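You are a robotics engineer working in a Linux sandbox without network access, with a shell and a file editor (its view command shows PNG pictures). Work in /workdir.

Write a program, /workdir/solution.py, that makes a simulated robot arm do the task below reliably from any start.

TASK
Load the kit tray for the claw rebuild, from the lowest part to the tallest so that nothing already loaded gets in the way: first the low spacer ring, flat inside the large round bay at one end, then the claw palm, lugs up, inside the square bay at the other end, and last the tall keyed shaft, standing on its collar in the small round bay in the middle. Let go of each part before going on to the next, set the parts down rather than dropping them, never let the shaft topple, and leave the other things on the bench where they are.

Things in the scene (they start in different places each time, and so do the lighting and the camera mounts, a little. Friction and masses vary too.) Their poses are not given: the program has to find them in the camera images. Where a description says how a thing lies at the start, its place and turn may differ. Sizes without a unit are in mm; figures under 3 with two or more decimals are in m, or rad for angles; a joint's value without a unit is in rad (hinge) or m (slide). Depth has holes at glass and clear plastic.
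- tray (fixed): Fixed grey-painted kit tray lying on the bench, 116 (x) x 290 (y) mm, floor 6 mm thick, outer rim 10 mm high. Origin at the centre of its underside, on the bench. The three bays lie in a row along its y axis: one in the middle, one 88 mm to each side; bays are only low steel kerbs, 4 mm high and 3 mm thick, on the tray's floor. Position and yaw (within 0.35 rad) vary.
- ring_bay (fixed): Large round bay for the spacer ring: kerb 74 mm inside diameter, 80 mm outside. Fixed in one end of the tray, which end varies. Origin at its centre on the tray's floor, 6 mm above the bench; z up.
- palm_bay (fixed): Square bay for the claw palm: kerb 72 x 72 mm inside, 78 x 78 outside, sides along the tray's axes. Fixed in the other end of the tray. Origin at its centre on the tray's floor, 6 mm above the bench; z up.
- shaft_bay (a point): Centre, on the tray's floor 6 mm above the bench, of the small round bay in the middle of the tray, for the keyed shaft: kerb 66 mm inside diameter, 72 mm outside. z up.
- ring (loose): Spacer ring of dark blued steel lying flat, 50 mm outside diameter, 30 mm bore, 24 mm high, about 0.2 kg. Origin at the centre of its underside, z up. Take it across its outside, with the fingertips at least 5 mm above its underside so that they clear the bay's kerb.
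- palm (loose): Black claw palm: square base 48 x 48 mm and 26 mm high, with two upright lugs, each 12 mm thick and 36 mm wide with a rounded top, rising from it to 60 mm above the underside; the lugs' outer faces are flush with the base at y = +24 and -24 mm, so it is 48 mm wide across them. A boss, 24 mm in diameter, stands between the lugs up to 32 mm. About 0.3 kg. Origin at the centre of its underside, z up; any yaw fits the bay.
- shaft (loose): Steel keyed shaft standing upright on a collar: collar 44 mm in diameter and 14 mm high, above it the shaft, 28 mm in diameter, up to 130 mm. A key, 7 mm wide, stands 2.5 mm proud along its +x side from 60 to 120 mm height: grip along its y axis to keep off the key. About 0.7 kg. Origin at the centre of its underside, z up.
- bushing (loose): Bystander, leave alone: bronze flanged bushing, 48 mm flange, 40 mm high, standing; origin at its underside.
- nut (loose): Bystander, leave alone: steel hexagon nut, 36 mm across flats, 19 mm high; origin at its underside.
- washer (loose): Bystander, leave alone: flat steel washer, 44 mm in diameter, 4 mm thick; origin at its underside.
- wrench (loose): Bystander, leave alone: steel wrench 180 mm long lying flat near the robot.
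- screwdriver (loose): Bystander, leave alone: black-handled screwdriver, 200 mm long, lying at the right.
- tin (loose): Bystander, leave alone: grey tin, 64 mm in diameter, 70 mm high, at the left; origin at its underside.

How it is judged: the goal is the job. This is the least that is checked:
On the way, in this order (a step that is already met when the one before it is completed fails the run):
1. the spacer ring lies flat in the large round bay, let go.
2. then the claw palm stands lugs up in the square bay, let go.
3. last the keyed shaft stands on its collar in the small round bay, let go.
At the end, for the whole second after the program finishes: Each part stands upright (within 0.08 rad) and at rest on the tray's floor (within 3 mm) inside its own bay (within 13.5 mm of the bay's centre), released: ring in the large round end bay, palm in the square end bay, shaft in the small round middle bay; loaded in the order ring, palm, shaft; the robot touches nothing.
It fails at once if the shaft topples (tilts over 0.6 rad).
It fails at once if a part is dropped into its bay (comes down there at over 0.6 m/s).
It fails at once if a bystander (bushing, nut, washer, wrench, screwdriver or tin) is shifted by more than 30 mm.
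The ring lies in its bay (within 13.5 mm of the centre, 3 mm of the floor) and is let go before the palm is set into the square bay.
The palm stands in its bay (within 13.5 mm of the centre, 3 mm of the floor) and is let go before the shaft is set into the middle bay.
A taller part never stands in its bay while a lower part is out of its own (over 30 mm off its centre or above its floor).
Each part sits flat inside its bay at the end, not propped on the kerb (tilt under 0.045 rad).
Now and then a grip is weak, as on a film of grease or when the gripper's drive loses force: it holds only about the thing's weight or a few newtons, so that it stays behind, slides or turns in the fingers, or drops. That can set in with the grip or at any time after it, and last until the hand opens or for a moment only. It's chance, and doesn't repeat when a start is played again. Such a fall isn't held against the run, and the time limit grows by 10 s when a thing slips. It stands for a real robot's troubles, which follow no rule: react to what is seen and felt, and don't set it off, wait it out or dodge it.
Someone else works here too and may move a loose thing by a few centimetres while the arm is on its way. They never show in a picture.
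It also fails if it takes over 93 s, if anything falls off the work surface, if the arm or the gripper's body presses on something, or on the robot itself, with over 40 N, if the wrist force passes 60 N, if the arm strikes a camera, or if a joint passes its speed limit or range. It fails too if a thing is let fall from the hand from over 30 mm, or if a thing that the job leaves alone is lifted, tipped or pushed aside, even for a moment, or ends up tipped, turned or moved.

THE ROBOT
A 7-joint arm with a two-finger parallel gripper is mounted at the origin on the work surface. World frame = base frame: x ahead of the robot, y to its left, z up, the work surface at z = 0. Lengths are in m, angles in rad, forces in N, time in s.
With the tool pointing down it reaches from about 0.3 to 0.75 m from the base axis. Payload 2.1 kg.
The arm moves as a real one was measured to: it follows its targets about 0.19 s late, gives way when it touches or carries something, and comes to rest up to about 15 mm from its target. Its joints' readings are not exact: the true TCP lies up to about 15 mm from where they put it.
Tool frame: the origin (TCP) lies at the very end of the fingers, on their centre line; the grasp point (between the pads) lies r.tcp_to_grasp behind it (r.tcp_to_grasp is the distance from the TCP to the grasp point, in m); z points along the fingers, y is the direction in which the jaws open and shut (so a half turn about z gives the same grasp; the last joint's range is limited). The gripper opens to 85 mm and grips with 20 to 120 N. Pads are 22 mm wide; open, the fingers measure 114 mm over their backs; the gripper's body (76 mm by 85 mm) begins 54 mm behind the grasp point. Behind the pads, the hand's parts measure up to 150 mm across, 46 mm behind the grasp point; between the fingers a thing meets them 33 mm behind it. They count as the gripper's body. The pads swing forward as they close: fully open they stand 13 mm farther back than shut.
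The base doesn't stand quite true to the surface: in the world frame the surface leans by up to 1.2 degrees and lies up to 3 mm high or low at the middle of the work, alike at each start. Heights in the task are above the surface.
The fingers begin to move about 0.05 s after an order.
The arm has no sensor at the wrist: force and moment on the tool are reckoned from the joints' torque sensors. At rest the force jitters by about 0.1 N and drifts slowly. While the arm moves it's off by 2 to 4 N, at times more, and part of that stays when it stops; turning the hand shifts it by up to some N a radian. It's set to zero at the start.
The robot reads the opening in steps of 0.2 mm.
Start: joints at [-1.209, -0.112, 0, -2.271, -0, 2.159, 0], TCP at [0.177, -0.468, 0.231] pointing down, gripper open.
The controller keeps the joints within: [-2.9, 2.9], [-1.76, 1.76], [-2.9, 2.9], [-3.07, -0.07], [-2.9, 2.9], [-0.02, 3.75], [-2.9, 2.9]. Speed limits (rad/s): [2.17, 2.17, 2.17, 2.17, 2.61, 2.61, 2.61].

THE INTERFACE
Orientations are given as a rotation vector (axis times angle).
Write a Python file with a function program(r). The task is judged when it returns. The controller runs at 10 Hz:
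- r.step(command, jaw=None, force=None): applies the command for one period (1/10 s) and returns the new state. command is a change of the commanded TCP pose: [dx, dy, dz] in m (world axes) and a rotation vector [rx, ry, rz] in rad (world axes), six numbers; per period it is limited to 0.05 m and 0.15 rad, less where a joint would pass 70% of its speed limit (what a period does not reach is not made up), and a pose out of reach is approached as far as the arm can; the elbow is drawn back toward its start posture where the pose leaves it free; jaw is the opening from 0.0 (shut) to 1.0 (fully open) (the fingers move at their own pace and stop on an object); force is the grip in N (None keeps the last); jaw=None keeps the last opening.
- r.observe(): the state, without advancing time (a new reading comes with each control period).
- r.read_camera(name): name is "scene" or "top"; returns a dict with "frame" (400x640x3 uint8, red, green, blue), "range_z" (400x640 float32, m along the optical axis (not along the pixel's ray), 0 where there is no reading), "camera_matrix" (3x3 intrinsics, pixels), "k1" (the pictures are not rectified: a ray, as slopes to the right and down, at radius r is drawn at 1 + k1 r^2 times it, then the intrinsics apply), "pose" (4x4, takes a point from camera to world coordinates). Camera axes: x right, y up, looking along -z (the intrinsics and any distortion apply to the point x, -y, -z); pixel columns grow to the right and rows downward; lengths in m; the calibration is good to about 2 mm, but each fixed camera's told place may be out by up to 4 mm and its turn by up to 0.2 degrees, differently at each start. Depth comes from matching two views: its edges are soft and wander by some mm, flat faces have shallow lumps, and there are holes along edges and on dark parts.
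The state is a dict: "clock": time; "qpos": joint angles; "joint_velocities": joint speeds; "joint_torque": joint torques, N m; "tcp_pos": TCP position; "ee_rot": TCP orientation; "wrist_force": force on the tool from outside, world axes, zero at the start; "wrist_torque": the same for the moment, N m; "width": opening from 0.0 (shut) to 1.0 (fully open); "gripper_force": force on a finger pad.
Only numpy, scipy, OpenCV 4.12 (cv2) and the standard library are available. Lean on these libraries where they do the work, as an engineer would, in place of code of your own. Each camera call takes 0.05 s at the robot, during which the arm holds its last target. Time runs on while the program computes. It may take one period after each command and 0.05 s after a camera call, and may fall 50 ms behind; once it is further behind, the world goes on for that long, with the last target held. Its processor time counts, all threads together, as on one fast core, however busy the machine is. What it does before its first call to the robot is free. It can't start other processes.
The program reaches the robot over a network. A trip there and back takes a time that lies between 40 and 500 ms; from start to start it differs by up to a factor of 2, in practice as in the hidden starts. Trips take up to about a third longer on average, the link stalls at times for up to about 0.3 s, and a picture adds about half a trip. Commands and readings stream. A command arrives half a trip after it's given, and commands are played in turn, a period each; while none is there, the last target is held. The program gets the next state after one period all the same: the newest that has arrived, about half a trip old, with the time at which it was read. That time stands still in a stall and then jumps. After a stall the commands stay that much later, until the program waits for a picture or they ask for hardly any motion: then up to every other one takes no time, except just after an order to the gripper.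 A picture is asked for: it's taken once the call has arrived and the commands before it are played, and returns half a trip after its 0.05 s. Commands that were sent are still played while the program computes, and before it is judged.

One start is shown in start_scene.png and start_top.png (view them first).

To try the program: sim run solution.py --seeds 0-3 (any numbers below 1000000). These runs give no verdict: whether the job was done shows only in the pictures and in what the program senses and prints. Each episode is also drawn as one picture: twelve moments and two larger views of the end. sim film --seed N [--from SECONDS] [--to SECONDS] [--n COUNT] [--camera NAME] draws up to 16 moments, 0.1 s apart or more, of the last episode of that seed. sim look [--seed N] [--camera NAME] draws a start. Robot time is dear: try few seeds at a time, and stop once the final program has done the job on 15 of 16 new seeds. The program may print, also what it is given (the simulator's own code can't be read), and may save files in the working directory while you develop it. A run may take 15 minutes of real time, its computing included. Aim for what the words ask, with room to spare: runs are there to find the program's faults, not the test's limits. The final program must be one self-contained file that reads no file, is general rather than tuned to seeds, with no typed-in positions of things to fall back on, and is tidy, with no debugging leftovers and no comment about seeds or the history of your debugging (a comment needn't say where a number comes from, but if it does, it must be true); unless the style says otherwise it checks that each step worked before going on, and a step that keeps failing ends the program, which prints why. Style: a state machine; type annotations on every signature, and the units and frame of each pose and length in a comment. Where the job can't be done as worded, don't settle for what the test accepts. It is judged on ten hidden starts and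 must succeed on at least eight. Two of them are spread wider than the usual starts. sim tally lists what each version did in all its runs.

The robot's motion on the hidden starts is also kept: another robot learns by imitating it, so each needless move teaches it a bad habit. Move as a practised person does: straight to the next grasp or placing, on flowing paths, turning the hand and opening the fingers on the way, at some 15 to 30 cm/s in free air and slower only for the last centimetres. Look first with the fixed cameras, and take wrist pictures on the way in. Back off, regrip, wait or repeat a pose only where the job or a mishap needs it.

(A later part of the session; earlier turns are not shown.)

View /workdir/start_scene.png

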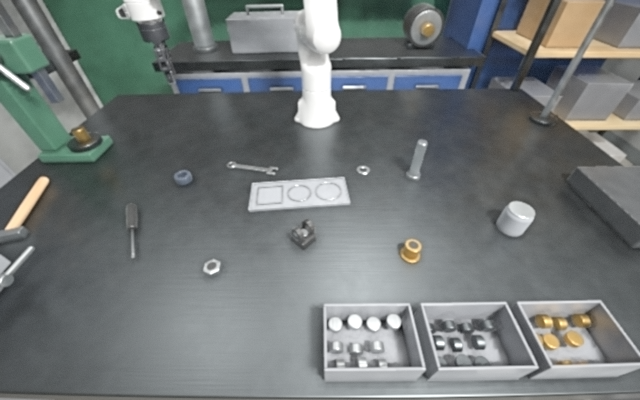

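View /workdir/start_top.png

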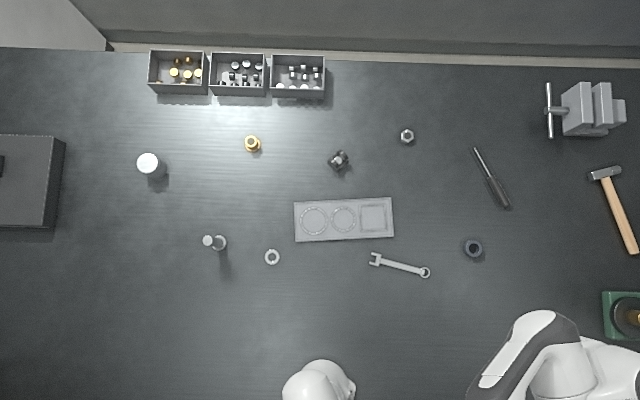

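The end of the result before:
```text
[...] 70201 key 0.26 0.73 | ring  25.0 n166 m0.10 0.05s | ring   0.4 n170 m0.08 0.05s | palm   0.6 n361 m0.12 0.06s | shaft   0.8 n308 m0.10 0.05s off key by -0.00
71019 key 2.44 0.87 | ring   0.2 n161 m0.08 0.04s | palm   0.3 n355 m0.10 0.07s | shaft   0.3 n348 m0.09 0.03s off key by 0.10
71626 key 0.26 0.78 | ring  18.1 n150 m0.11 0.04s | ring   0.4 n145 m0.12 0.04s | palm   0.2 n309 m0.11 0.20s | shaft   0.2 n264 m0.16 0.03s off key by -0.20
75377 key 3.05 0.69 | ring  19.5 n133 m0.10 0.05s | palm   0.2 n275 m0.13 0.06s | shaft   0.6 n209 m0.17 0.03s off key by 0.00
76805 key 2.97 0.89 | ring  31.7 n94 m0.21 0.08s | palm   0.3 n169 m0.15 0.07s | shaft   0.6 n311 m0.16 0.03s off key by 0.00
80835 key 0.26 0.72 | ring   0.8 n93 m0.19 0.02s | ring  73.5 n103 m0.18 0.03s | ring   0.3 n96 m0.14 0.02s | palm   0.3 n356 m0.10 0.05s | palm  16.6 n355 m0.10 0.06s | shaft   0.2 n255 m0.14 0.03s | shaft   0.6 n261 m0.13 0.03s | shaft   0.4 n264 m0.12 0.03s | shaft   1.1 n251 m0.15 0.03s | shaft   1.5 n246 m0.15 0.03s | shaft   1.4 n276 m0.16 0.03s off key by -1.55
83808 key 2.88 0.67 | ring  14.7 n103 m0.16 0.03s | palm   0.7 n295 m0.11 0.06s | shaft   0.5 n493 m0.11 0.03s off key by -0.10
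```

```bash
cd /workdir; mk(){ (cat solution.py; echo "VERB='descend lift place release regrip search'"; echo "$1"; cat dev/rec.py dev/inj.py) > $2; }
mk "KEY=1;DROP={'ring:carry':17};WEAK={'shaft:lift':3}" dev/i1.py; mk "KEY=0;DROP={'palm:carry':10,'ring:place':4};WEAK={}" dev/i2.py
sim run dev/i1.py --seeds 19 | grep -v :grip| cut -c1-170; sim run dev/i2.py --seeds 20 | grep -v :grip| cut -c1-170
```

```text
seed 19: ran (49.03 s, 0.26 s of it while the program computed)
  peaks (forces smoothed over 0.04 s; joint_speed as a share of its limit): {'wrist_N': 10.65, 'joint_speed': 0.52}
  printed:
    tray [484.1  37.1   0. ] 2.83 {'ring': array([ 363., -425.]), 'palm': array([685.,  48.]), 'shaft': array([396., 407.])} key 1.66
      4.4 ring:descend   off [-4.3  6.3 -2.1] trk [-0.9  1.8  1.6] part [ 1.3 -2.  -1. ] tilt 0.00 yaw 0.10 w 85.1 g 0 F [-1.4  0.8 -0.7]
      5.7 ring:lift      off [-3.8  5.6 -2.1] trk [ 0.5  0.4 -8. ] part [ 0.3  2.  -6.6] tilt 0.02 yaw 0.10 w 46.8 g 64 F [-0.6 -0.1 -3.2]
    inject drop ring:carry
    8.2 s, ring: it slipped out on the way
      9.4 ring:search    off [-6.7  5.2 -2.7] trk [ 1.1 -2.1 -3.9] part [-20.8 -69.1 -44.2] tilt 0.01 yaw 0.10 w 85.1 g 0 F [-1.4  0.4 -1.6]
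     13.2 ring:descend   off [-6.6  5.6 -3.3] trk [-1.9  0.9  0.8] part [ 2.3 -1.1 -0.8] tilt 0.00 yaw 1.28 w 85.1 g 0 F [-1.1 -0.2 -0.7]
     14.5 ring:lift      off [-6.2  5.3 -3.3] trk [-1.3  0.1 -9.1] part [-2.7 -0.5 -6.4] tilt 0.02 yaw 1.28 w 46.8 g 62 F [-1.6 -0.8 -3.2]
     17.3 ring:place     off [-6.5  4.3 -3.5] trk [-1.1 -0.4 -0.1] part [-1.1 -0.4 -1.2] tilt 0.04 yaw 1.28 w 46.8 g 62 F [-2.3 -0.7  1.1]
     17.8 ring:release   off [-7.   4.5 -3. ] trk [ 1.1 -0.8  0.9] part [-1.  -0.  -0.5] tilt 0.02 yaw 1.28 w 85.1 g 0 F [-1.7 -1.2 -1.7]
     21.7 palm:descend   off [-7.   4.  -5.1] trk [-1.5  0.7  1. ] part [ 2.2 -0.3 -1.2] tilt 0.00 yaw 0.27 w 85.1 g 0 F [-1.6 -0.4 -1.3]
     23.0 palm:lift      off [-6.6  3.5 -6.4] trk [ 1.5  1.  -6.3] part [-0.1  0.6 -5.2] tilt 0.03 yaw 0.27 w 46.6 g 76 F [-0.6  0.7 -2.8]
     26.5 palm:place     off [-7.   0.7 -4.1] trk [-0.2 -1.3 -0. ] part [ 0.2 -1.2 -0.3] tilt 0.02 yaw -0.32 w 46.6 g 77 F [-1.8  0.2  2.7]
     27.2 palm:release   off [-7.3  0.3 -3.7] trk [ 0.3 -1.1 -0.2] part [ 1.3 -2.5 -0.4] tilt 0.02 yaw -0.32 w 85.1 g 0 F [-0.7  0.7 -1.1]
     31.3 shaft:descend  off [-5.4  0.1 -3.5] trk [ 1.3 -0.7 -0.9] part [-1.  -0.8  0.6] tilt 0.00 yaw -1.48 w 76.1 g 0 F [ 1.1  0.7 -1.1]
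    32.3 s, shaft: a pad is on the key
     36.7 shaft:descend  off [-5.4 -0.  -4.1] trk [-0.2 -1.7 -0.6] part [ 0.2  1.2 -0. ] tilt 0.00 yaw 0.09 w 76.1 g 0 F [-1.  -0.3 -1.3]
    inject weak shaft:lift
    38.1 s, shaft: the grip has weakened
     38.1 shaft:lift     off [-5.8 -0.3 -3.9] trk [ 0.8 -2.  -0.2] part [ 0.3 -0.9 -0.6] tilt 0.00 yaw 0.09 w 25.1 g 99 F [-0.3  0.4 -4.4]
     38.5 shaft:regrip   off [-5.8 -0.3 -3.9] trk [ 2.1 -1.4  3.6] part [-1.1 -1.5 -4.4] tilt 0.00 yaw 0.09 w 68.8 g 0 F [-0.4  1.  -0.8]
     39.3 shaft:descend  off [-5.9 -0.3 -2.9] trk [ 0.1 -1.8  0.6] part [ 0.4  1.8 -0.7] tilt 0.00 yaw 0.09 w 76.1 g 0 F [-0.5  0.  -0.5]
     40.7 shaft:lift     off [-5.7 -0.3 -3. ] trk [-0.7 -2.5 -9.6] part [-0.5 -0.9 -4.3] tilt 0.00 yaw 0.09 w 25.4 g 99 F [-1.4  0.  -7.2]
     45.7 shaft:place    off [-5.8  1.9 -3.3] trk [-2.  0. -0.] part [-2.   0.6  0.2] tilt 0.03 yaw 0.09 w 25.4 g 99 F [-2.1 -0.2 -1.8]
     46.3 shaft:release  off [-6.2  2.4 -3.3] trk [ 0.9  0.9 -0. ] part [-0.7  2.7 -0.9] tilt 0.02 yaw 0.09 w 76.1 g 0 F [-0.8 -0.  -0.7]
    The ring, the palm and the shaft are seated in their bays.
    log 80835
seed 19 drawn, picture: /workdir/pics/film_36_19.png
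1 run
seed 20: ran (40.73 s, 0.33 s of it while the program computed)
  peaks (forces smoothed over 0.04 s; joint_speed as a share of its limit): {'wrist_N': 12.39, 'joint_speed': 0.45}; upsets: ['ring was moved 26 mm at 1.3 s']
  printed:
    tray [ 478.9 -108.1    0. ] -3.13 {'ring': array([ 359., -334.]), 'palm': array([653., -25.]), 'shaft': array([504., 318.])} key 2.27
      4.2 ring:descend   off [-3.9  2.2 -2.6] trk [-0.8  1.2  0.5] part [ 0.8 -2.6  0.8] tilt 0.00 yaw -0.03 w 85.1 g 0 F [-4.  -4.5 -0.1]
      5.6 ring:lift      off [-4.5  2.2 -3.8] trk [ 0.8 -0.4 -6.8] part [ 0.7  2.  -3.6] tilt 0.05 yaw -0.03 w 47.3 g 62 F [-4.  -4.1 -1.1]
    inject drop ring:place
    8.6 s, ring: it slipped out over its bay
      8.6 ring:place     off [-4.9  1.5 -3.6] trk [ 3.5 -6.3  0.3] part [ 3.3  2.1 -0. ] tilt 0.06 yaw -0.03 w 0.0 g 1 F [-4.7 -4.9  0.9]
     10.2 ring:search    off [-5.1  1.2 -3.1] trk [ 2.  -0.5 -3.7] part [ -4.9   6.  -38.3] tilt 0.01 yaw -0.03 w 85.1 g 0 F [-4.4 -4.1 -0. ]
     13.7 palm:descend   off [-4.5  0.3 -5.2] trk [-1.1 -1.2  1.5] part [ 0.8  0.3 -1. ] tilt 0.00 yaw -0.67 w 85.1 g 0 F [-3.5  0.1  1.4]
     15.0 palm:lift      off [-4.4  0.5 -5.9] trk [ 0.8 -0.6 -8. ] part [-0.7 -0.8 -5.2] tilt 0.01 yaw -0.67 w 46.6 g 77 F [-2.2 -1.1 -2. ]
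    inject drop palm:carry
    16.9 s, palm: it slipped out on the way
     18.4 palm:search    off [-4.6  0.3 -4.6] trk [ 1.1 -0.7 -2.4] part [ 55.   -0.7 -53.2] tilt 0.20 yaw -0.01 w 85.1 g 0 F [-4.8 -4.9 -0.1]
     21.1 palm:descend   off [-4.9 -0.4 -4.3] trk [-0.5  0.1  1.6] part [-14.7   1.   -1.1] tilt 0.33 yaw -0.01 w 85.1 g 0 F [-4.  -3.8  0.3]
     22.4 palm:lift      off [-5.  -0.1 -4.8] trk [-0.2 -0.5 -9.7] part [-15.9   0.5  -4.6] tilt 0.33 yaw -0.01 w 46.6 g 74 F [-4.7 -3.9 -3.5]
     24.7 palm:place     off [-4.3  0.5 -4.8] trk [-2.1 -0.1 -0.1] part [-1.8 -0.2  7.2] tilt 0.31 yaw 0.01 w 46.6 g 75 F [-6.5 -3.8  2.9]
     25.6 palm:release   off [-5.  -0.5 -4.3] trk [ 0.2 -0.2 -0.3] part [ 3.8  0.1 -0.1] tilt 0.02 yaw 0.01 w 85.1 g 0 F [-5.2 -3.8 -0.4]
     29.7 shaft:descend  off [-4.4 -3.2 -4.3] trk [ 1.6 -1.3 -1.2] part [-0.5  2.   0.8] tilt 0.00 yaw -0.87 w 76.1 g 0 F [-1.5 -0.2  0.7]
     31.4 shaft:lift     off [-4.4 -2.6 -6.3] trk [-1.3 -1.4 -8.3] part [-4.1  0.2 -3. ] tilt 0.02 yaw -0.87 w 25.4 g 98 F [-1.3 -1.4 -4.8]
     37.4 shaft:place    off [-4.5  1.  -4.1] trk [-2.9  1.1 -0. ] part [-1.8  0.7  0.1] tilt 0.02 yaw -0.87 w 25.4 g 99 F [-3.3  0.5  0.4]
     38.1 shaft:release  off [-4.5  0.9 -4.8] trk [0.  0.9 0.1] part [-1.4  1.3  0.5] tilt 0.03 yaw -0.87 w 76.1 g 0 F [-2.8  0.2  0.6]
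    The ring, the palm and the shaft are seated in their bays.
    log 64330
seed 20 drawn, picture: /workdir/pics/film_37_20.png
1 run
```

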